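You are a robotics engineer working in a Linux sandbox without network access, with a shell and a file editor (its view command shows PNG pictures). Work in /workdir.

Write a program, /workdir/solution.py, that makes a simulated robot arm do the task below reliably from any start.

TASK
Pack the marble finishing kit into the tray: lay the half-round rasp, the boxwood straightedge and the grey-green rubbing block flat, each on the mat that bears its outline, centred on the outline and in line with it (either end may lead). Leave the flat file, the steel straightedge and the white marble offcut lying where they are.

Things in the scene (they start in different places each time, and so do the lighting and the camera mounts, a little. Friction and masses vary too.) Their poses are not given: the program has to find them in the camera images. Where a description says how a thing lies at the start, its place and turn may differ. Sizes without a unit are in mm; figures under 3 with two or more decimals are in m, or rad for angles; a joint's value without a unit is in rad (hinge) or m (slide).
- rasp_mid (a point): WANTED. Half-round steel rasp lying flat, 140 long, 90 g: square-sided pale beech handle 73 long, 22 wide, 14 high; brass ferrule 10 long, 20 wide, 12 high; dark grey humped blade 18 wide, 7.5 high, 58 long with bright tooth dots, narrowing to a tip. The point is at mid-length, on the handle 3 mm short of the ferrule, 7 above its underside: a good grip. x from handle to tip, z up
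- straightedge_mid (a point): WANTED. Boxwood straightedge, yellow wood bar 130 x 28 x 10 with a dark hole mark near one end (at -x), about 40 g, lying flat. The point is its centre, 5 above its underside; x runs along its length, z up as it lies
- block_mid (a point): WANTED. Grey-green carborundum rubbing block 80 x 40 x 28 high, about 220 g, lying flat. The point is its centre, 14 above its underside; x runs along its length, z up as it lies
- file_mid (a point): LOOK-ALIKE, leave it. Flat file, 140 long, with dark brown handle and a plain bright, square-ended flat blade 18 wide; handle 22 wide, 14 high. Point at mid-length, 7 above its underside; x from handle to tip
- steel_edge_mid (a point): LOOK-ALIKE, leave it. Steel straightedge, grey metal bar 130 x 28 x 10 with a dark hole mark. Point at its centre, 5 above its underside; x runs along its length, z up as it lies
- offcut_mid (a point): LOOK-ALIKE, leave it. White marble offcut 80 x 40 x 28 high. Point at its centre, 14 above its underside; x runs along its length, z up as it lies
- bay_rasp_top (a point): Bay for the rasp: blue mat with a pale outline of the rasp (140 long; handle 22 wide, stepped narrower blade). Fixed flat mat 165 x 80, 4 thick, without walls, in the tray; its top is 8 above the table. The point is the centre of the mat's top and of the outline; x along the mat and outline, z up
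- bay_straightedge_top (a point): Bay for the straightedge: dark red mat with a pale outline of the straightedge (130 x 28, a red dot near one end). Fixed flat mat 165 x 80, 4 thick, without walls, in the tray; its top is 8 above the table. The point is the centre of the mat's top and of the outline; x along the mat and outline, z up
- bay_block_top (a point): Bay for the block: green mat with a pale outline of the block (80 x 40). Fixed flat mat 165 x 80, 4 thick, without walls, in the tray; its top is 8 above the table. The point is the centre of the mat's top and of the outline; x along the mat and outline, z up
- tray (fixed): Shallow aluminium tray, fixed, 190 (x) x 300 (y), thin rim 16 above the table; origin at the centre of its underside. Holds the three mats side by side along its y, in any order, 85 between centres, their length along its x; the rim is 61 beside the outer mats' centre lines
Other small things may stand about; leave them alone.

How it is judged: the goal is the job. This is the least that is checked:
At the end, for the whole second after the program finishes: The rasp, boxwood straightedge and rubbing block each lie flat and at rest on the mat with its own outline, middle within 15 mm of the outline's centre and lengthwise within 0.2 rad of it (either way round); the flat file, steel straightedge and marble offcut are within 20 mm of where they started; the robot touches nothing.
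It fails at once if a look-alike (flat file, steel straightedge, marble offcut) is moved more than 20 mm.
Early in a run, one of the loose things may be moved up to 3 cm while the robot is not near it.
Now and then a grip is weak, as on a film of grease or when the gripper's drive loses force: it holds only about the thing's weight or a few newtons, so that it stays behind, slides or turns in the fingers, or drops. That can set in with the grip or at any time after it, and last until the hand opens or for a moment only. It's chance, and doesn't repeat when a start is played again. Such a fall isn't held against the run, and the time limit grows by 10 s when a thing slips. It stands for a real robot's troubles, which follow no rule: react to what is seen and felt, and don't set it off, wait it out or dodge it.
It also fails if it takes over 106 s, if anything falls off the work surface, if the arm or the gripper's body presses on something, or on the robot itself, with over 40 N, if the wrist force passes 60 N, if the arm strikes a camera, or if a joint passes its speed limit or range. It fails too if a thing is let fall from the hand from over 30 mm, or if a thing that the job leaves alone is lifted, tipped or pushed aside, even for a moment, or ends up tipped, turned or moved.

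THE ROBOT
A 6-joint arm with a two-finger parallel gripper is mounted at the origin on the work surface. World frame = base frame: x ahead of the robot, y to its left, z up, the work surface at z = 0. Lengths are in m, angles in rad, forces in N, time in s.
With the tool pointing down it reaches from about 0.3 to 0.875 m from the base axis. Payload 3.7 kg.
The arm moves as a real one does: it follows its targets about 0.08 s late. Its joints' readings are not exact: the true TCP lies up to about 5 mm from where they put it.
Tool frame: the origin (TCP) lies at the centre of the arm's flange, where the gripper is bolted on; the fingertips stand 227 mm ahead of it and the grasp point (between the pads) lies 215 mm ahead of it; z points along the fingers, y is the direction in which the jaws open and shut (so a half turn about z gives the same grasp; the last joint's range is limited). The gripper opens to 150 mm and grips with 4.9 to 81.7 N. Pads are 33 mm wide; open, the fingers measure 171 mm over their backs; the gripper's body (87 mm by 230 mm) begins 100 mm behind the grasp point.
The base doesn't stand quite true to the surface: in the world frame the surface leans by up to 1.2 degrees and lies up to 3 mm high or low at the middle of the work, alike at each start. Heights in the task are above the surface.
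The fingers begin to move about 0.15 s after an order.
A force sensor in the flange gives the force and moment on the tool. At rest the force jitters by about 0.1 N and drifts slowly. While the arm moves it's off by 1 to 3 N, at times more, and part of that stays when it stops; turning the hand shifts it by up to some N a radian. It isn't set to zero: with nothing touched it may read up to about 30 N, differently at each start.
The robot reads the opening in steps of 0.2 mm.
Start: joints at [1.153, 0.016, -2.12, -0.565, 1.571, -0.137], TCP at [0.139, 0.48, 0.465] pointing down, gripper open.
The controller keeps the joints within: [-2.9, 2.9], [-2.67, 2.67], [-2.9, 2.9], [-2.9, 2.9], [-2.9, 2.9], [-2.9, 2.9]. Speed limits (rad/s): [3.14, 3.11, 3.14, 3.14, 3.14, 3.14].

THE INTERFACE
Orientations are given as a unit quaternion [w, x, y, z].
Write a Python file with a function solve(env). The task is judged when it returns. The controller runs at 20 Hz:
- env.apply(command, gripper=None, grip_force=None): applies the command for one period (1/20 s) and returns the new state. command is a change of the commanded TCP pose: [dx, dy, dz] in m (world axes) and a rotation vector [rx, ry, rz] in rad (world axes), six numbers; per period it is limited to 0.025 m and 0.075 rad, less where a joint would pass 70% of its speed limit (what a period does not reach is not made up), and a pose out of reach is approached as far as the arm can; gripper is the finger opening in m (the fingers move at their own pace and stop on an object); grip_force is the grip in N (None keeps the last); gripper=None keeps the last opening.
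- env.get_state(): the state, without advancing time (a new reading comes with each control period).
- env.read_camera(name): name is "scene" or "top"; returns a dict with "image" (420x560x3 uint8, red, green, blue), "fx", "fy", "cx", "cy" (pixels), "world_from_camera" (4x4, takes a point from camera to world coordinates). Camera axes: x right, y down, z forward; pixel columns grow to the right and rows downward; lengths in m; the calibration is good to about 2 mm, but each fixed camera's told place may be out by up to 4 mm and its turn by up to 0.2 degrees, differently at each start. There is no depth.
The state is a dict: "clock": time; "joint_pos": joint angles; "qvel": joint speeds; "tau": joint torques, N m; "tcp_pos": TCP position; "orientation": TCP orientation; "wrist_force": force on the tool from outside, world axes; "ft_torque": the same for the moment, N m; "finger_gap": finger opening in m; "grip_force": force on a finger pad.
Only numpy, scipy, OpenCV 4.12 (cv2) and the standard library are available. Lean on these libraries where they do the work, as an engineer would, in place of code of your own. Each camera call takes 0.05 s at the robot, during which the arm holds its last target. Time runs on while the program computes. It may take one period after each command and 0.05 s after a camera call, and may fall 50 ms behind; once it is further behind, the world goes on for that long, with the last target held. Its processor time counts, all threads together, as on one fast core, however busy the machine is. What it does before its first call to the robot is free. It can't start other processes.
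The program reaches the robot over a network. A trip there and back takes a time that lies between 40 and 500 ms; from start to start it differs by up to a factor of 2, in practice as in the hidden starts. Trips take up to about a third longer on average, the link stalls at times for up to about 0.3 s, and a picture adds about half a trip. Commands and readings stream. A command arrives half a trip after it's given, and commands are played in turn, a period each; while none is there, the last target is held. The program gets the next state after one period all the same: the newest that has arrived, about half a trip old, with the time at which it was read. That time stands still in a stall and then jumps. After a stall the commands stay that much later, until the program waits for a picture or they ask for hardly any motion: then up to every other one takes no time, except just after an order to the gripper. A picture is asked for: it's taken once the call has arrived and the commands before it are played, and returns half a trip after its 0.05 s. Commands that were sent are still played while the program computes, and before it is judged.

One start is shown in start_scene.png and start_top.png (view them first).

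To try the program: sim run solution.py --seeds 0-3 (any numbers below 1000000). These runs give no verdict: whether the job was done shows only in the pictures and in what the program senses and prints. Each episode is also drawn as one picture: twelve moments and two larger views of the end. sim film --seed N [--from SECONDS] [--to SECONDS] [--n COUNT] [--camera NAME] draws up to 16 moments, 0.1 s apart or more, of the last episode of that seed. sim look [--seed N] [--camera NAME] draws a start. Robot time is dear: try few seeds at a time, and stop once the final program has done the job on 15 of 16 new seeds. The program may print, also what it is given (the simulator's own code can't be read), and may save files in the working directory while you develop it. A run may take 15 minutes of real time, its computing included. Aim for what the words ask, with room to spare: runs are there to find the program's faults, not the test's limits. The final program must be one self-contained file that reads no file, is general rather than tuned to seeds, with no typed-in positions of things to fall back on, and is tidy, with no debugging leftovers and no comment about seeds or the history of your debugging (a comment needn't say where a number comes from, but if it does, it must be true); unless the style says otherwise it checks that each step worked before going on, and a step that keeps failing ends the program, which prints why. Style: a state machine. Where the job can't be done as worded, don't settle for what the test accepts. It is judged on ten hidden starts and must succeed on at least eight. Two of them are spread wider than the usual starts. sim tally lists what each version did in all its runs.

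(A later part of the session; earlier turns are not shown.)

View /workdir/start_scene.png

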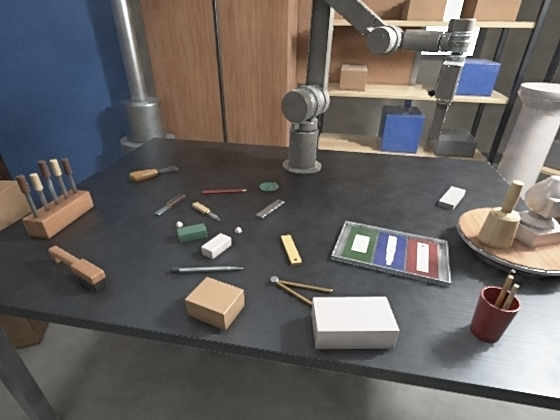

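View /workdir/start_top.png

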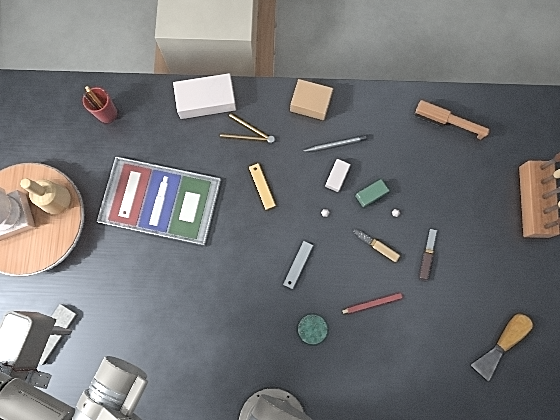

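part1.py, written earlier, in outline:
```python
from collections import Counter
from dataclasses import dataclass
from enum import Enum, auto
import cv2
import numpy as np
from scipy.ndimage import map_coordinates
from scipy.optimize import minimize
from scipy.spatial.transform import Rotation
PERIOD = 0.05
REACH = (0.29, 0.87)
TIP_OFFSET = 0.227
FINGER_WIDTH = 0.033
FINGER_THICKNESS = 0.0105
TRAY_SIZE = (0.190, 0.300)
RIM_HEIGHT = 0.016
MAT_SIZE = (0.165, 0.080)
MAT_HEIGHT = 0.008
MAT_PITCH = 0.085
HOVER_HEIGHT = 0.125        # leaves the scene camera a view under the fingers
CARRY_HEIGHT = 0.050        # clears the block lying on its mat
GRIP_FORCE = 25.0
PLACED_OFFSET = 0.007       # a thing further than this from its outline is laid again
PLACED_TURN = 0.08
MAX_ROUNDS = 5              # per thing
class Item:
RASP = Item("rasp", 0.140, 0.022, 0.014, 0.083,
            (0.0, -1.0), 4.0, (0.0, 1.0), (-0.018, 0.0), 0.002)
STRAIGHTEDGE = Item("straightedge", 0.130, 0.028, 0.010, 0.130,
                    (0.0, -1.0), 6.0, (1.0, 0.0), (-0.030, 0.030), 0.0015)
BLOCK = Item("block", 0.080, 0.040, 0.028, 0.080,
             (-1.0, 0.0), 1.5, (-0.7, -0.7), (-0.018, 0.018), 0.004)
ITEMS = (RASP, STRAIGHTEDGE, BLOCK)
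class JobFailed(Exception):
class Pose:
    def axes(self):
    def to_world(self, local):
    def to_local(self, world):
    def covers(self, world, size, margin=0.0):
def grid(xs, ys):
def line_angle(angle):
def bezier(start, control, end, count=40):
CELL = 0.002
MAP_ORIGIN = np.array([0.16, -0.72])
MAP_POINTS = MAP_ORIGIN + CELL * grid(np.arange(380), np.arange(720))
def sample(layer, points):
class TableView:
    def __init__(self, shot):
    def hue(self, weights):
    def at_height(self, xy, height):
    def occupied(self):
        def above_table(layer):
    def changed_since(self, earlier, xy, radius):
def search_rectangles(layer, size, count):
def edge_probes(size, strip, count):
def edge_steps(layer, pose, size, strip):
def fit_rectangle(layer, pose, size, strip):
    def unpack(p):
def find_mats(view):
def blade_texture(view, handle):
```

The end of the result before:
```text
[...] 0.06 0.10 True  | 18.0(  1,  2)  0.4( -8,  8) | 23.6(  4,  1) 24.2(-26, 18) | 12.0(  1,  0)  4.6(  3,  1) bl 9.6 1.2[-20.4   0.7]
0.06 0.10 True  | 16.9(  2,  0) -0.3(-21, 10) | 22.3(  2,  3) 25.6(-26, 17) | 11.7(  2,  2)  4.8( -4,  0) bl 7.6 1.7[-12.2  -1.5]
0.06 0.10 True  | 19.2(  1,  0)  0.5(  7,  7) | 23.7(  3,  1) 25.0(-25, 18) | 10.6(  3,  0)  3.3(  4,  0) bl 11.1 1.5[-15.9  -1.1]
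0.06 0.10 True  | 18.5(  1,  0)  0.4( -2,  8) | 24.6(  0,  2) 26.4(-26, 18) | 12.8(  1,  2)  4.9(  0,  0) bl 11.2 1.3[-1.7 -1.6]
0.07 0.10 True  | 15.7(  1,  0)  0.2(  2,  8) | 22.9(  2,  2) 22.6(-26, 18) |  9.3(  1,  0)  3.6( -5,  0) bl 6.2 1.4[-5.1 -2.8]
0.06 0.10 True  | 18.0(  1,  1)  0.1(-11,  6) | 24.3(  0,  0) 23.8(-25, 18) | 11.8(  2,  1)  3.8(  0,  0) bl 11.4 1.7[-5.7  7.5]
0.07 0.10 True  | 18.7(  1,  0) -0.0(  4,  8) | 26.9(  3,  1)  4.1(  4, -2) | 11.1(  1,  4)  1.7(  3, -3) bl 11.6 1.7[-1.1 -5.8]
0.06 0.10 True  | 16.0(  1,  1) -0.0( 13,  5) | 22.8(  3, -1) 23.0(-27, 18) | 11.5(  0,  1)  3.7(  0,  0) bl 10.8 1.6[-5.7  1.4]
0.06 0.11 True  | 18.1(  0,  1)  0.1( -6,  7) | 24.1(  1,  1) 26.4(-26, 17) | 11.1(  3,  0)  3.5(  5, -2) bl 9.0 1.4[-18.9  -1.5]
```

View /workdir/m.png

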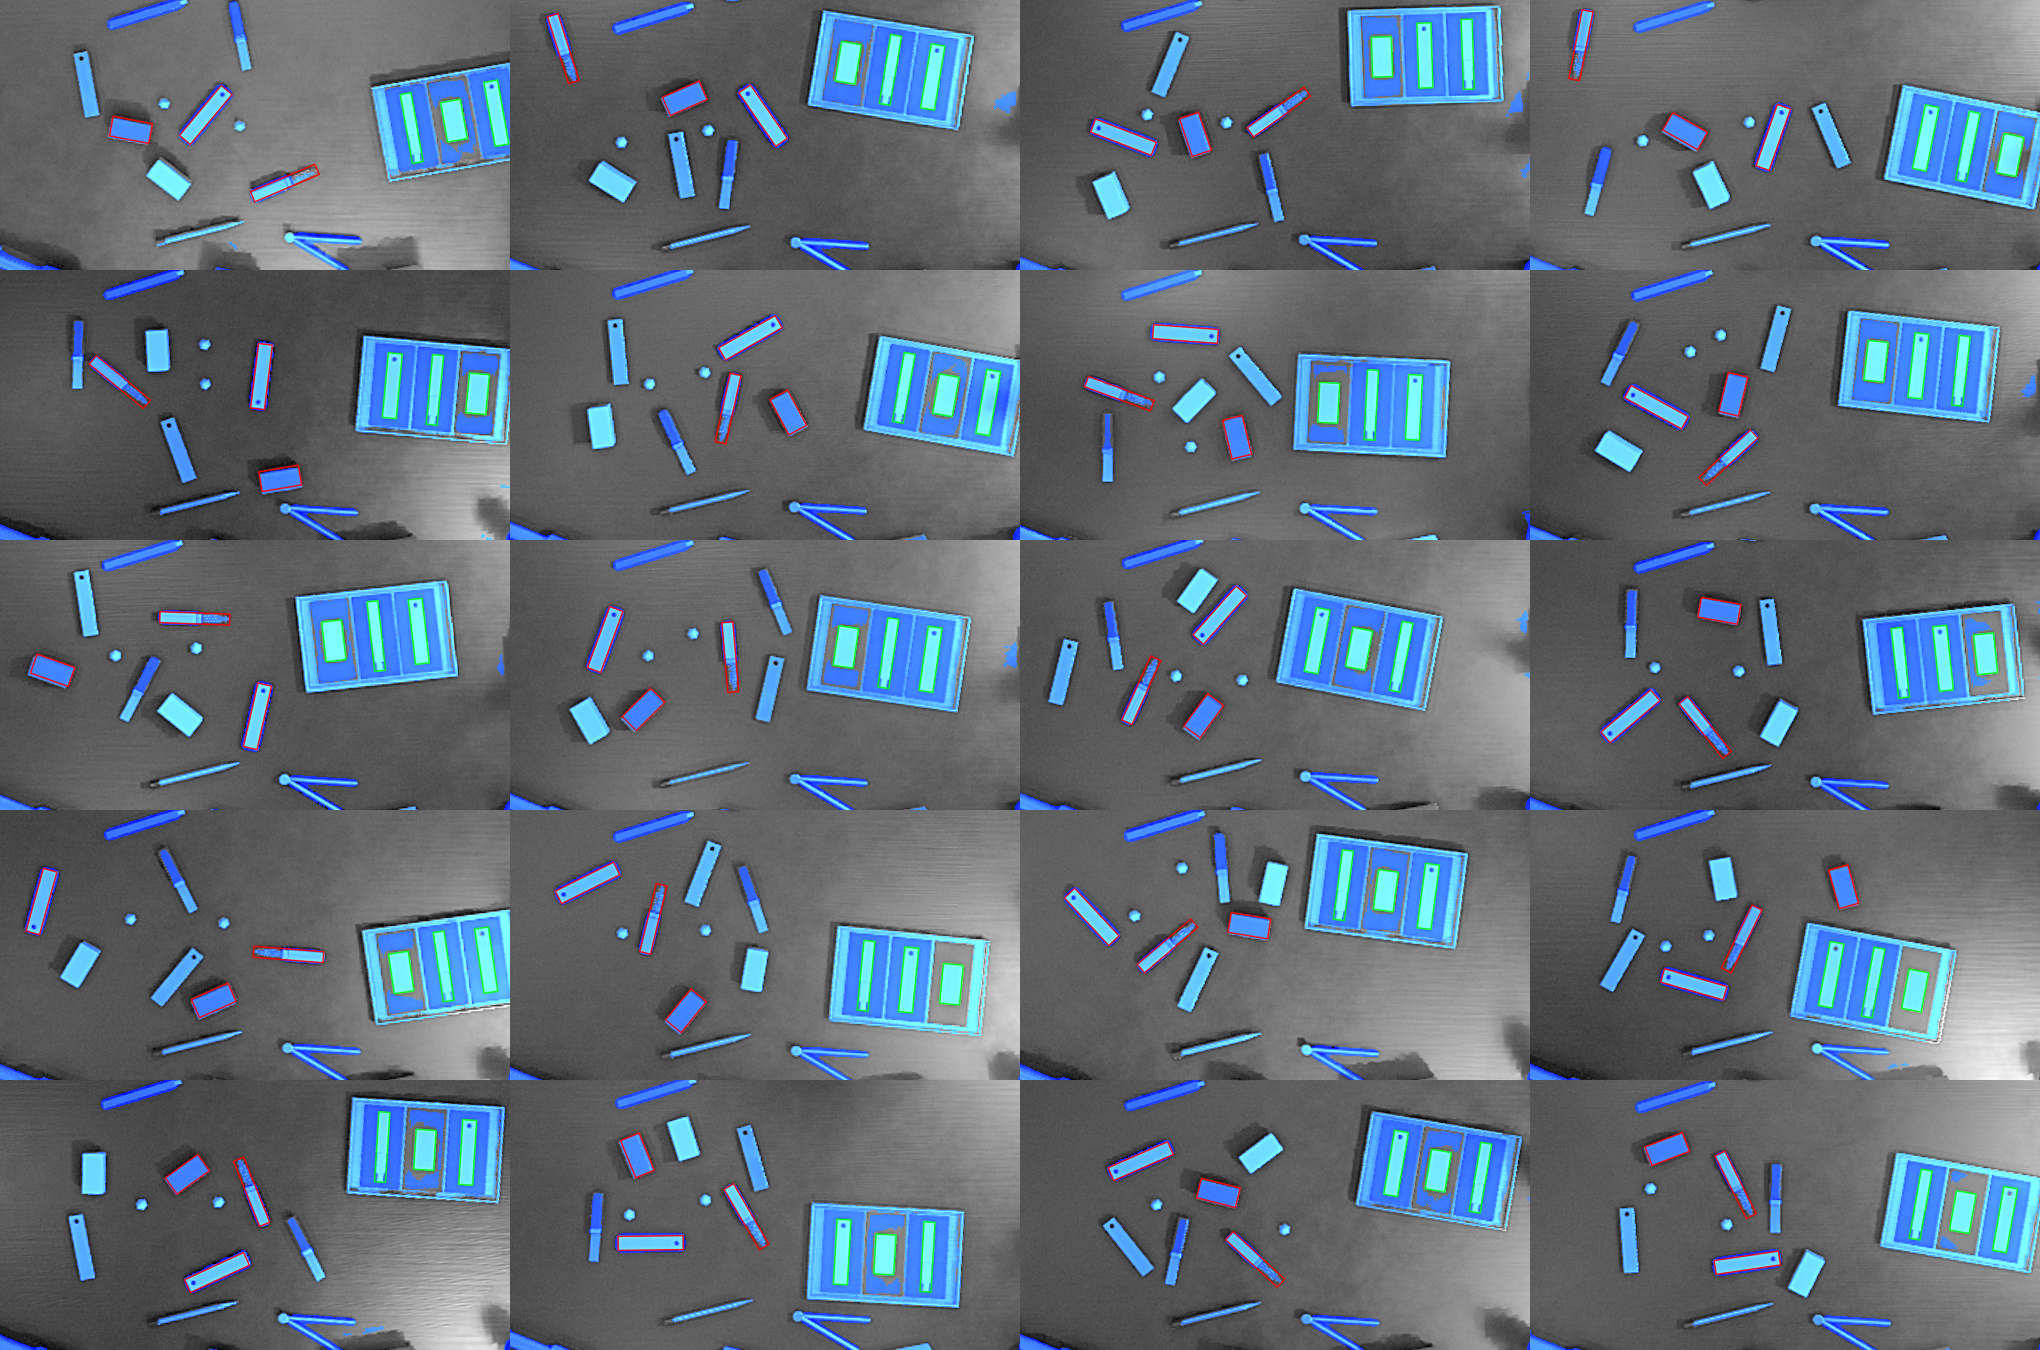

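```bash
cd /workdir; cat > part2.py <<'E'


# ---------------------------------------------------------------- planning

@dataclass
class Grasp:
    """Where the hand goes down on an item, in the item's own axes."""
    along: float
    across: float
    opening: float
    room: float             # least gap between a finger and anything else


def obstacle_distance(occupied, item, pose):
    """Map of the distance to the nearest thing other than the item."""
    others = occupied & ~pose.covers(MAP_POINTS, (item.length, item.width), margin=0.011)
    return cv2.distanceTransform((~others).astype(np.uint8), cv2.DIST_L2, 5) * CELL


def plan_grasp(item, pose, distance):
    """The grasp near the item's middle that leaves the fingers most room on both faces."""
    gaps = np.arange(0.004, 0.0171, 0.001)
    finger = grid(np.linspace(-0.5, 0.5, 9) * FINGER_WIDTH, np.linspace(0, FINGER_THICKNESS, 3))
    fingers = np.array([finger + [0, item.width / 2 + gap] for gap in gaps])
    grasps = []
    for along in np.arange(item.grip_range[0], item.grip_range[1] + 0.001, 0.003):
        sides = []
        for side in (1, -1):
            behind = sample(distance, pose.to_world(fingers * [1, side] + [along, 0]))
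            room = np.minimum(gaps, behind.min(axis=(1, 2)))
            sides.append((gaps[np.argmax(room)], room.max()))
        (left, left_room), (right, right_room) = sides
        grasps.append(Grasp(along, (left - right) / 2, item.width + left + right,
                            min(left_room, right_room)))
    return max(grasps, key=lambda g: min(g.room, 0.014) - 0.15 * abs(g.along))


def plan_route(start, end, distance=None):
    """A curve that keeps off the base and, given a distance map, over bare table if it can."""
    chord = end - start
    middle, normal = (start + end) / 2, np.array([-chord[1], chord[0]])

    def cost(route):
        radius = np.linalg.norm(route, axis=1)
        toll = 1 + 200 * (np.maximum(0.40 - radius, 0) + np.maximum(radius - 0.76, 0))
        if distance is not None:
            toll += 100 * np.maximum(0.07 - sample(distance, route), 0)
        return toll[1:] @ np.linalg.norm(np.diff(route, axis=0), axis=1)

    return min((bezier(start, middle + a * chord + b * normal, end)
                for a in (0, -0.45, 0.45) for b in np.linspace(-0.7, 0.7, 15)), key=cost)


class Surface:
    """The leaning table as the arm feels it: a plane, Kalman-filtered from the touches."""
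    ROUGHNESS = 0.001

    def __init__(self, centre):
        self.centre = centre
        self.plane = np.zeros(3)
        self.covariance = np.diag([0.0035, 0.011, 0.011]) ** 2

    def _terms(self, xy):
        terms = np.append(1, xy - self.centre)
        return terms, terms @ self.covariance @ terms + self.ROUGHNESS ** 2

    def height(self, xy):
        return self._terms(xy)[0] @ self.plane

    def doubt(self, xy):
        return 2 * np.sqrt(self._terms(xy)[1])

    def touched(self, xy, height):
        terms, variance = self._terms(xy)
        gain = self.covariance @ terms / variance
        self.plane += gain * (height - terms @ self.plane)
        self.covariance -= np.outer(gain, gain) * variance


# ------------------------------------------------------------------ motion

class Arm:
    """Moves the downward-pointing hand. A hand pose is [x, y, fingertip z, yaw]."""
    SPEED = 0.45
    ACCELERATION = 1.2
    TURN_RADIUS = 0.33      # path length that one radian of yaw counts for
    TOUCH_SPEED = 0.009
    TOUCH_FORCE = 3.0
    TOUCH_LEAD = 0.0022     # bounds the contact force when readings are late
    BUMP_FORCE = 15.0

    def __init__(self, env):
        self.env = env
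        self.state = env.get_state()
        self.target = self.pose

    @property
    def pose(self):
        w, x, y, z = self.state["orientation"]
        heading = Rotation.from_quat([x, y, z, w]).apply([1, 0, 0])
        return np.append(self.state["tcp_pos"] - np.array([0, 0, TIP_OFFSET]),
                         np.arctan2(heading[1], heading[0]))

    @property
    def lag(self):
        lag = self.target - self.pose
        lag[3] = (lag[3] + np.pi) % (2 * np.pi) - np.pi
        return lag

    @property
    def gap(self):
        return self.state["finger_gap"]

    @property
    def push(self):
        return self.state["wrist_force"][2]

    def step(self, target, **gripper):
        dx, dy, dz, turn = target - self.target
        self.state = self.env.apply([dx, dy, dz, 0, 0, turn], **gripper)
        self.target = np.array(target)

    def hold(self, periods):
        for _ in range(periods):
            self.step(self.target)

    def follow(self, path, speed=SPEED, stop=None):
        """Run along hand poses with a smooth start and end. False if stop() cut it short."""
        pieces = np.diff(path, axis=0)
        marks = np.append(0, np.cumsum(np.maximum(np.linalg.norm(pieces[:, :3], axis=1),
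                                                  np.abs(pieces[:, 3]) * self.TURN_RADIUS)))
        done, end, pace, stopped = 0.0, marks[-1], 0.0, False
        change = self.ACCELERATION * PERIOD
        while done < end:
            if not stopped and stop and stop():
                stopped, end = True, min(end, done + pace ** 2 / (2 * self.ACCELERATION))
            braking = np.sqrt(2 * self.ACCELERATION * (end - done)) - change / 2
            pace = max(min(speed, pace + change, braking), 0.02)
            done = min(done + pace * PERIOD, end)
            self.step(np.array([np.interp(done, marks, column) for column in np.transpose(path)]))
        return not stopped

    def travel(self, route, z, yaw, **options):
        rest = np.linspace(self.target[2:], [z, yaw], len(route))
        return self.follow(np.column_stack([route, rest]), **options)

    def move_z(self, z, **options):
        x, y, _, yaw = self.target
        return self.follow([self.target, [x, y, z, yaw]], **options)

    def settle(self):
        """Wait for the arm to arrive, making up any motion that the controller left out."""
        for _ in range(3):
            deadline = self.state["clock"] + 1.5
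            while self.state["clock"] < deadline:
                self.hold(1)
                if np.linalg.norm(self.lag[:3]) < 0.0025 and abs(self.lag[3]) < 0.015:
                    return
            goal, self.target = self.target, self.target - self.lag
            self.follow([self.target, goal], speed=0.1)
        raise JobFailed(f"the arm does not get to {self.target.round(3)}")

    def touch_down(self, slow_from, lowest):
        """Go down until something is felt. Returns the height of the contact, or None."""
        free = self.push
        if not self.move_z(slow_from, speed=0.2, stop=lambda: self.push - free > self.BUMP_FORCE):
            return self._unload()
        self.hold(3)
        recent = [free, free, self.push]
        deadline = self.state["clock"] + 3 * (slow_from - lowest) / self.TOUCH_SPEED
        while self.pose[2] > lowest and self.state["clock"] < deadline:
            if self.push - np.median(recent[-15:]) > self.TOUCH_FORCE:
                return self._unload()
            recent.append(self.push)
            down = np.clip(self.TOUCH_LEAD + self.lag[2], 0, self.TOUCH_SPEED * PERIOD)
            self.step(self.target - [0, 0, down, 0])
        return None

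    def _unload(self):
        contact = self.pose[2]
        x, y, _, yaw = self.target
        self.step(np.array([x, y, contact + 0.0003, yaw]))
        return contact

    def set_fingers(self, opening):
        """Order an opening and wait until the fingers reach it or stop on something."""
        start, before = self.state["clock"], self.gap
        self.step(self.target, gripper=opening, grip_force=GRIP_FORCE)
        last_gap, last_moved = before, start
        while abs(self.gap - opening) > 0.002 and self.state["clock"] < start + 2:
            self.hold(1)
            if abs(self.gap - last_gap) > 0.0003:
                last_gap, last_moved = self.gap, self.state["clock"]
            elif last_gap != before and self.state["clock"] > last_moved + 0.14:
                break


# ----------------------------------------------------------- state machine

class State(Enum):
    FIND_TRAY = auto()
    SURVEY = auto()
    APPROACH = auto()
    REACH_DOWN = auto()
    GRIP = auto()
    LIFT = auto()
    CARRY = auto()
    SET_DOWN = auto()
    RELEASE = auto()
    WITHDRAW = auto()
    DONE = auto()


@dataclass
class Round:
    """One try at taking an item to its mat."""
    item: Item
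    seen: Pose
    distance: np.ndarray
    grasp: Grasp
    pick: Pose = None
    place: Pose = None
    tip_height: float = 0.0     # fingertips above the held item's underside
    laid: bool = False


class Packer:
    """Each state has a method of the same name, which does the step and names the next state."""

    def __init__(self, env):
        self.env = env
        self.arm = Arm(env)
        self.home = self.arm.pose
        self.home_wrist = self.arm.state["joint_pos"][5]
        self.bias = np.zeros(2)     # from places in the top camera's map to the arm's
        self.tries = Counter()
        self.mats = self.tray = self.surface = self.side_view = self.round = None

    def run(self):
        state = State.FIND_TRAY
        while state is not State.DONE:
            state = getattr(self, state.name.lower())()
        self.say("all three things lie on their outlines")

    def say(self, text):
        print(f"{self.arm.state['clock']:5.1f} s: {text}")

    def look(self, camera):
        return TableView(self.env.read_camera(camera))

    def setback(self, text, state):
        self.say(f"{self.round.item.name}: {text}")
        return state

    def lost(self):
        return self.arm.gap < 0.006

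    def in_tray(self, xy):
        return self.tray.covers(xy, TRAY_SIZE, margin=0.03)

    def aim(self, job):
        """Hand poses for picking and placing, with the least turning that the wrist allows."""
        def wrist(hand):
            swing = np.arctan2(*hand.xy[::-1]) - np.arctan2(self.home[1], self.home[0])
            return self.home_wrist + swing - (hand.yaw - self.home[3])

        def cost(pair):
            pick, place = pair
            excess = sum(max(abs(wrist(hand)) - 2.6, 0) for hand in pair)
            return 100 * excess + abs(place.yaw - pick.yaw) + 0.4 * abs(pick.yaw - self.home[3])

        mat, grasp = self.mats[job.item], job.grasp
        pick_xy = job.seen.to_world([grasp.along, grasp.across]) + self.bias
        job.pick, job.place = min(
            ((Pose(pick_xy, job.seen.yaw + i * np.pi),
              Pose(mat.to_world([grasp.along * (-1) ** (i + k), 0]) + self.bias, mat.yaw + k * np.pi))
             for i in range(-3, 2) for k in range(-1, 2)), key=cost)

    def find_tray(self):
        for _ in range(3):
            self.mats = find_mats(self.look("top"))
            if self.mats:
                break
        else:
            raise JobFailed("the tray's three mats are not to be seen")
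        self.tray = Pose(np.mean([m.xy for m in self.mats.values()], axis=0), self.mats[RASP].yaw)
        self.surface = Surface(np.array([np.mean(REACH), 0.0]))
        # Across its line of sight the scene camera is as good as the top one: take the mean.
        side_view = self.look("scene")
        side_mats = find_mats(side_view)
        if side_mats:
            across = Pose(self.tray.xy, np.arctan2(*(self.tray.xy - side_view.eye[:2])[::-1])).axes[1]
            difference = (np.mean([m.xy for m in side_mats.values()], axis=0) - self.tray.xy) @ across
            self.bias = across * np.clip(difference / 2, -0.007, 0.007)
        return State.SURVEY

    def survey(self):
        self.side_view = self.look("scene")
        for _ in range(3):
            view = self.look("top")
            poses = {item: find_item(view, item) for item in ITEMS}
            missing = [item.name for item in ITEMS if poses[item] is None]
            if not missing:
                break
            self.arm.hold(6)
        else:
            raise JobFailed(f"cannot see the {' or the '.join(missing)}")

        if self.round and self.round.laid:
            # The jaws centre what they hold, so a small sideways miss is calibration error.
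            mat = self.mats[self.round.item]
            miss = mat.to_local(poses[self.round.item].xy)[1]
            if abs(miss) < 0.015:
                self.bias = self.bias - 0.8 * miss * mat.axes[1]

        jobs, occupied = [], view.occupied()
        for item, pose in poses.items():
            offset = np.linalg.norm(pose.xy - self.mats[item].xy)
            turn = abs(line_angle(pose.yaw - self.mats[item].yaw))
            if self.round and item is self.round.item:
                self.say(f"{item.name}: lies {offset * 1000:.1f} mm, {turn:.3f} rad from its outline")
            if offset > PLACED_OFFSET or turn > PLACED_TURN:
                distance = obstacle_distance(occupied, item, pose)
                jobs.append(Round(item, pose, distance, plan_grasp(item, pose, distance)))
        if not jobs:
            return State.DONE
        self.round = job = max(jobs, key=lambda j: j.grasp.room)
        self.tries[job.item] += 1
        if self.tries[job.item] > MAX_ROUNDS:
            raise JobFailed(f"the {job.item.name} is not on its outline after {MAX_ROUNDS} tries")
        self.aim(job)
        return State.APPROACH

    def approach(self):
        arm, job = self.arm, self.round
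        arm.step(arm.target, gripper=job.grasp.opening, grip_force=GRIP_FORCE)
        arm.travel(plan_route(arm.target[:2], job.pick.xy), HOVER_HEIGHT, job.pick.yaw)
        arm.settle()
        if abs(arm.gap - job.grasp.opening) > 0.003:
            return self.setback("the fingers did not take the ordered opening", State.WITHDRAW)
        if self.look("scene").changed_since(self.side_view, job.seen.xy, 0.07):
            return self.setback("something moved since the survey", State.WITHDRAW)
        return State.REACH_DOWN

    def reach_down(self):
        job = self.round
        xy, in_tray = job.pick.xy, self.in_tray(job.seen.xy)
        table, doubt = self.surface.height(xy), self.surface.doubt(xy)
        highest = table + doubt + (RIM_HEIGHT if in_tray else 0)
        contact = self.arm.touch_down(highest + job.item.height, table - doubt - 0.008)
        if contact is None:
            return self.setback("no table felt beside it", State.WITHDRAW)
        if contact > highest + 0.004:
            return self.setback("a finger came down on something", State.WITHDRAW)
        if not in_tray:
            self.surface.touched(xy, contact)
        job.tip_height = job.item.tip_clearance
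        self.arm.move_z(contact + job.tip_height)
        return State.GRIP

    def grip(self):
        self.arm.set_fingers(0.0)
        if abs(self.arm.gap - self.round.item.width) > 0.004:
            return self.setback(f"the fingers closed to {self.arm.gap * 1000:.0f} mm", State.RELEASE)
        return State.LIFT

    def lift(self):
        self.arm.move_z(self.arm.target[2] + CARRY_HEIGHT, speed=0.15, stop=self.lost)
        self.arm.hold(2)
        if self.lost():
            return self.setback("it slipped out on lifting", State.RELEASE)
        return State.CARRY

    def carry(self):
        arm, job = self.arm, self.round
        z = self.surface.height(job.place.xy) + CARRY_HEIGHT + job.tip_height
        arm.travel(plan_route(arm.target[:2], job.place.xy, job.distance), z, job.place.yaw,
                   speed=0.35, stop=self.lost)
        arm.settle()
        if self.lost():
            return self.setback("it dropped on the way", State.WITHDRAW)
        return State.SET_DOWN

    def set_down(self):
        job = self.round
        xy = job.place.xy
        above, doubt = MAT_HEIGHT + job.tip_height, self.surface.doubt(xy)
        expected = self.surface.height(xy) + above
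        contact = self.arm.touch_down(expected + doubt + 0.5 * job.item.height, expected - doubt - 0.02)
        if contact is None:
            raise JobFailed(f"no mat felt under the {job.item.name}")
        job.laid = not self.lost() and abs(contact - expected) < doubt + 0.002
        if job.laid:
            self.surface.touched(xy, contact - above)
        return State.RELEASE

    def release(self):
        opening = max(self.round.item.width, self.arm.gap) + 0.016
        for _ in range(3):
            self.arm.set_fingers(opening)
            if self.arm.gap > opening - 0.005:
                return State.WITHDRAW
        raise JobFailed("the fingers do not open")

    def withdraw(self):
        arm = self.arm
        arm.move_z(max(arm.target[2], 0.08))
        arm.travel(plan_route(arm.target[:2], self.home[:2]), *self.home[2:])
        arm.settle()
        return State.SURVEY


def solve(env):
    packer = Packer(env)
    try:
        packer.run()
    except JobFailed as reason:
        packer.say(f"giving up: {reason}")
E
cat part1.py part2.py > solution.py; rm part2.py; sed -i 's/from part1/from solution/' v.py; rm part1.py
cat > wrap.py <<'E'

import pickle, time
class Rec:
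    def __init__(s,e): s.e=e; s.log=[]; s.pics=[]; s.st=''
    def get_state(s): return s.e.get_state()
    def apply(s,c,**k):
        r=s.e.apply(c,**k); s.log.append((s.st,np.array(c),r)); return r
    def read_camera(s,n):
        r=s.e.read_camera(n); s.pics.append((s.st,n,s.e.get_state()['clock'],r)); return r
def solve(env):
    rec=Rec(env); p=Packer(rec); tag='%06d'%(abs(env.read_camera('top')['world_from_camera'][0,3])*1e9%1e6); print('tag',tag)
    line=[]
    def wrap(n):
        f=getattr(p,n)
        def g():
            rec.st=n; k=len(rec.log); t=p.arm.state['clock']; f0=p.arm.push; r=f(); j=p.round
            x='%s %.1f'%(n[:5],p.arm.state['clock']-t)
            if n in('reach_down','set_down'): x+='(z%.1f F%.0f)'%(p.arm.pose[2]*1e3,max(l[2]['wrist_force'][2] for l in rec.log[k:])-f0)
            if n in('grip','lift','carry'): x+='(%.1f,%.0fN)'%(p.arm.gap*1e3,p.arm.state['grip_force'] if n=='grip' else min(l[2]['grip_force'] for l in rec.log[k:]))
            if n=='survey' and r!=State.DONE: x+=' %s al%.0f op%.0f room%.0f b%s'%(j.item.name,j.grasp.along*1e3,j.grasp.opening*1e3,j.grasp.room*1e3,(p.bias*1e3).round(1))
            line.append(x)
            if n=='withdraw': print(' '.join(line)); line.clear()
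            return r
        setattr(p,n,g)
    for s in State:
        if s!=State.DONE: wrap(s.name.lower())
    try: p.run()
    except JobFailed as e: print('FAILED',e,line)
    pickle.dump((rec.log,rec.pics),open('data/r_%s.pkl'%tag,'wb'))
E
cat solution.py wrap.py > dev.py; time sim run dev.py --seeds 0-3
```

```text
seed 0: ran (127.2 s, 1.54 s of it while the program computed)
  peaks (forces smoothed over 0.04 s; joint_speed as a share of its limit): {'wrist_N': 25.19, 'joint_speed': 0.44}
  printed:
    tag 286880
    find_ 0.0 surve 0.0 rasp al-0 op56 room17 b[-0.6 -2.6] appro 3.9 reach 6.5(z-6.9 F25) grip 0.7(21.8,25N) lift 0.6(21.8,25N) carry 2.8(21.8,10N) set_d 2.5(z19.0 F5) relea 0.4 withd 2.2
     19.5 s: rasp: lies 51.2 mm, 0.024 rad from its outline
    surve 0.0 block al-0 op74 room17 b[-0.9 -4.2] appro 2.9 reach 8.1(z-3.1 F11) grip 0.7(40.0,25N) lift 0.5(40.0,25N) carry 2.9(39.8,25N) set_d 3.6(z22.6 F5) relea 0.4 withd 2.2
     40.9 s: block: lies 63.4 mm, 1.555 rad from its outline
    surve 0.0 straightedge al-21 op59 room14 b[-0.1 -0.4] appro 2.8 reach 3.9(z-0.1 F21) grip 0.6(27.8,25N) lift 0.6(27.8,25N) carry 1.5(27.8,25N) set_d 2.4(z14.4 F6) relea 0.4 withd 2.3
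     55.4 s: straightedge: lies 9.6 mm, 0.010 rad from its outline
    surve 0.0 rasp al-0 op30 room0 b[-0.8 -4. ] appro 2.1 reach 5.6(z13.5 F17) grip 0.5(21.9,25N) lift 0.6(21.9,25N) carry 0.6(21.9,25N) set_d 2.0(z22.5 F5) relea 0.4 withd 2.0
     69.1 s: rasp: lies 62.5 mm, 0.023 rad from its outline
    surve 0.0 rasp al-0 op30 room0 b[-0.8 -4. ] appro 2.4 reach 5.9(z13.6 F13) grip 0.4(21.6,25N) lift 0.6(21.6,25N) carry 0.5(21.6,25N) set_d 3.3(z13.5 F14) relea 0.4 withd 2.0
     84.7 s: rasp: lies 2.1 mm, 0.013 rad from its outline
     92.1 s: straightedge: the fingers closed to 22 mm
    surve 0.0 straightedge al-0 op36 room0 b[-0.8 -4. ] appro 2.0 reach 4.9(z13.6 F18) grip 0.5(21.6,25N) relea 0.6 withd 2.4
     95.0 s: straightedge: lies 89.2 mm, 0.054 rad from its outline
    102.4 s: straightedge: the fingers closed to 22 mm
    surve 0.0 straightedge al-0 op36 room0 b[-0.8 -4. ] appro 2.1 reach 4.8(z13.7 F13) grip 0.5(21.6,25N) relea 0.4 withd 2.2
    105.0 s: straightedge: lies 90.1 mm, 0.060 rad from its outline
    112.5 s: straightedge: the fingers closed to 22 mm
    surve 0.0 straightedge al-0 op36 room0 b[-0.8 -4. ] appro 2.1 reach 4.9(z13.7 F17) grip 0.5(21.6,25N) relea 0.5 withd 2.3
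    115.2 s: straightedge: lies 90.7 mm, 0.049 rad from its outline
    122.9 s: straightedge: the fingers closed to 22 mm
    surve 0.0 straightedge al-0 op36 room0 b[-0.8 -4. ] appro 2.3 reach 4.8(z13.7 F15) grip 0.5(21.6,25N) relea 0.5 withd 2.0
    125.4 s: straightedge: lies 90.8 mm, 0.052 rad from its outline
    FAILED the straightedge is not on its outline after 5 tries []
seed 1: ran (76.95 s, 1.29 s of it while the program computed)
  peaks (forces smoothed over 0.04 s; joint_speed as a share of its limit): {'wrist_N': 22.98, 'joint_speed': 0.49}
  printed:
    tag 158300
    find_ 0.0 surve 0.0 rasp al-0 op56 room17 b[-1.1 -4.3] appro 2.9 reach 4.2(z1.2 F16) grip 0.6(21.8,25N) lift 0.5(21.8,25N) carry 2.1(21.8,25N) set_d 2.2(z15.2 F8) relea 0.4 withd 1.9
     14.9 s: rasp: lies 55.9 mm, 0.010 rad from its outline
    surve 0.0 straightedge al-0 op62 room17 b[-0.7 -6.9] appro 2.5 reach 3.8(z-1.3 F19) grip 0.6(27.8,25N) lift 0.6(27.8,25N) carry 2.3(28.0,5N) set_d 2.4(z15.1 F5) relea 0.4 withd 1.8
     29.3 s: straightedge: lies 7.7 mm, 0.007 rad from its outline
    surve 0.0 block al-0 op74 room17 b[  0.1 -11.5] appro 2.9 reach 5.7(z-4.3 F22) grip 0.6(40.0,25N) lift 0.5(40.0,25N) carry 2.4(40.0,25N) set_d 3.2(z18.4 F4) relea 0.4 withd 2.0
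     47.0 s: block: lies 11.3 mm, 0.005 rad from its outline
    surve 0.0 block al-0 op51 room5 b[  0.1 -11.2] appro 1.9 reach 6.1(z14.2 F17) grip 0.5(40.0,25N) lift 0.5(40.0,25N) carry 0.3(40.0,25N) set_d 2.9(z18.1 F7) relea 0.4 withd 2.0
     62.2 s: block: lies 0.5 mm, 0.016 rad from its outline
    surve 0.7 rasp al-0 op30 room0 b[  0.1 -11.5] appro 1.7 reach 4.6(z12.5 F19) grip 0.5(21.9,25N) lift 0.5(21.9,25N) carry 0.5(21.9,25N) set_d 1.4(z21.1 F4) relea 0.4 withd 2.1
    FAILED cannot see the block []
seed 2: stopped at 106.01 s: out of time (106.01 s, 1.32 s of it while the program computed)
  peaks (forces smoothed over 0.04 s; joint_speed as a share of its limit): {'wrist_N': 24.17, 'joint_speed': 0.44}
  printed:
    tag 820702
    find_ 0.0 surve 0.0 rasp al-0 op56 room17 b[0.  0.4] appro 3.7 reach 5.9(z-6.7 F22) grip 0.8(21.8,25N) lift 0.6(21.8,25N) carry 2.2(21.8,25N) set_d 2.4(z14.5 F11) relea 0.4 withd 2.1
     18.1 s: rasp: lies 52.7 mm, 0.008 rad from its outline
    surve 0.0 straightedge al-0 op62 room17 b[-0.4 -2.1] appro 2.5 reach 3.5(z0.7 F23) grip 0.6(27.8,25N) lift 0.5(27.8,25N) carry 1.6(27.8,25N) set_d 2.1(z15.4 F6) relea 0.4 withd 2.2
     31.6 s: straightedge: lies 7.1 mm, 0.013 rad from its outline
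    surve 0.0 block al-0 op74 room17 b[-0.9 -5.2] appro 2.8 reach 6.0(z-2.7 F20) grip 0.6(40.0,25N) lift 0.6(40.0,25N) carry 1.3(40.0,25N) set_d 3.5(z15.3 F6) relea 0.4 withd 2.0
     48.7 s: block: lies 3.4 mm, 0.028 rad from its outline
    surve 0.0 rasp al-0 op30 room0 b[-0.5 -2.9] appro 2.0 reach 4.8(z11.6 F25) grip 0.5(21.9,25N) lift 0.5(21.9,25N) carry 0.5(21.9,25N) set_d 1.4(z21.1 F5) relea 0.4 withd 2.1
     60.8 s: rasp: lies 58.9 mm, 0.012 rad from its outline
     62.8 s: rasp: something moved since the survey
    surve 0.0 rasp al-0 op30 room0 b[-0.5 -2.9] appro 1.9 withd 1.7
     64.5 s: rasp: lies 58.9 mm, 0.014 rad from its outline
    surve 0.0 rasp al-0 op30 room0 b[-0.5 -2.9] appro 2.0 reach 5.2(z11.4 F24) grip 0.4(21.8,25N) lift 0.6(21.8,25N) carry 0.5(21.8,25N) set_d 2.8(z11.4 F18) relea 0.4 withd 2.2
     78.6 s: rasp: lies 0.6 mm, 0.016 rad from its outline
     85.3 s: straightedge: the fingers closed to 22 mm
    surve 0.0 straightedge al-0 op36 room0 b[-0.5 -2.9] appro 2.0 reach 4.2(z11.6 F23) grip 0.5(21.6,25N) relea 0.4 withd 2.2
     87.9 s: straightedge: lies 84.9 mm, 0.031 rad from its outline
     94.7 s: straightedge: the fingers closed to 22 mm
    surve 0.0 straightedge al-0 op36 room0 b[-0.5 -2.9] appro 2.0 reach 4.3(z11.6 F24) grip 0.5(21.6,25N) relea 0.5 withd 2.0
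     97.2 s: straightedge: lies 84.5 mm, 0.038 rad from its outline
    104.0 s: straightedge: the fingers closed to 22 mm
seed 3: stopped at 106.01 s: out of time (106.01 s, 1.18 s of it while the program computed)
  peaks (forces smoothed over 0.04 s; joint_speed as a share of its limit): {'wrist_N': 27.2, 'joint_speed': 0.64}
  printed:
    tag 077944
    find_ 0.0 surve 0.0 rasp al-0 op56 room17 b[0.1 0.6] appro 2.8 reach 4.4(z0.3 F20) grip 0.6(21.8,25N) lift 0.5(21.8,25N) carry 1.8(21.8,25N) set_d 2.6(z16.1 F5) relea 0.4 withd 2.3
     15.4 s: rasp: lies 57.2 mm, 0.009 rad from its outline
    surve 0.0 straightedge al-3 op59 room14 b[0.1 0.1] appro 3.0 reach 3.7(z-4.9 F18) grip 0.6(27.8,25N) lift 0.5(27.8,25N) carry 2.7(27.8,25N) set_d 1.9(z14.8 F6) relea 0.4 withd 1.9
     30.1 s: straightedge: lies 87.0 mm, 0.001 rad from its outline
    surve 0.0 block al-0 op70 room12 b[0.1 0.1] appro 2.7 reach 5.5(z-2.0 F25) grip 0.6(40.0,25N) lift 0.5(40.0,25N) carry 1.7(40.0,25N) set_d 3.2(z15.7 F9) relea 0.4 withd 2.0
     46.7 s: block: lies 5.6 mm, 0.030 rad from its outline
    surve 0.0 rasp al-0 op30 room0 b[0.1 0.9] appro 1.8 reach 4.8(z13.7 F22) grip 0.5(21.9,25N) lift 0.5(21.9,25N) carry 0.5(21.9,25N) set_d 1.8(z20.6 F5) relea 0.4 withd 1.9
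     58.9 s: rasp: lies 56.6 mm, 0.023 rad from its outline
    surve 0.0 rasp al-0 op30 room0 b[0.1 0.9] appro 1.9 reach 4.9(z13.3 F23) grip 0.5(21.9,25N) lift 0.5(21.9,25N) carry 0.5(21.9,25N) set_d 2.6(z14.7 F6) relea 0.4 withd 1.8
     71.8 s: rasp: lies 56.8 mm, 0.025 rad from its outline
    surve 0.0 rasp al-0 op30 room0 b[0.1 0.7] appro 1.8 reach 4.7(z13.7 F16) grip 0.5(21.9,25N) lift 0.5(21.9,25N) carry 0.5(21.9,25N) set_d 1.5(z21.4 F5) relea 0.4 withd 2.0
     83.8 s: rasp: lies 57.5 mm, 0.025 rad from its outline
    surve 0.0 rasp al-0 op30 room0 b[0.1 0.7] appro 2.0 reach 5.4(z13.2 F23) grip 0.5(21.9,25N) lift 0.5(21.9,25N) carry 0.5(21.9,25N) set_d 2.6(z14.6 F6) relea 0.4 withd 1.9
     97.6 s: rasp: lies 2.2 mm, 0.025 rad from its outline
    104.2 s: straightedge: the fingers closed to 22 mm
seed 0 drawn, picture: /workdir/pics/film_25_0.png
seed 1 drawn, picture: /workdir/pics/film_25_1.png
seed 2 drawn, picture: /workdir/pics/film_25_2.png
seed 3 drawn, picture: /workdir/pics/film_25_3.png
4 run

real	1m33.492s
user	0m0.033s
sys	0m0.004s
```

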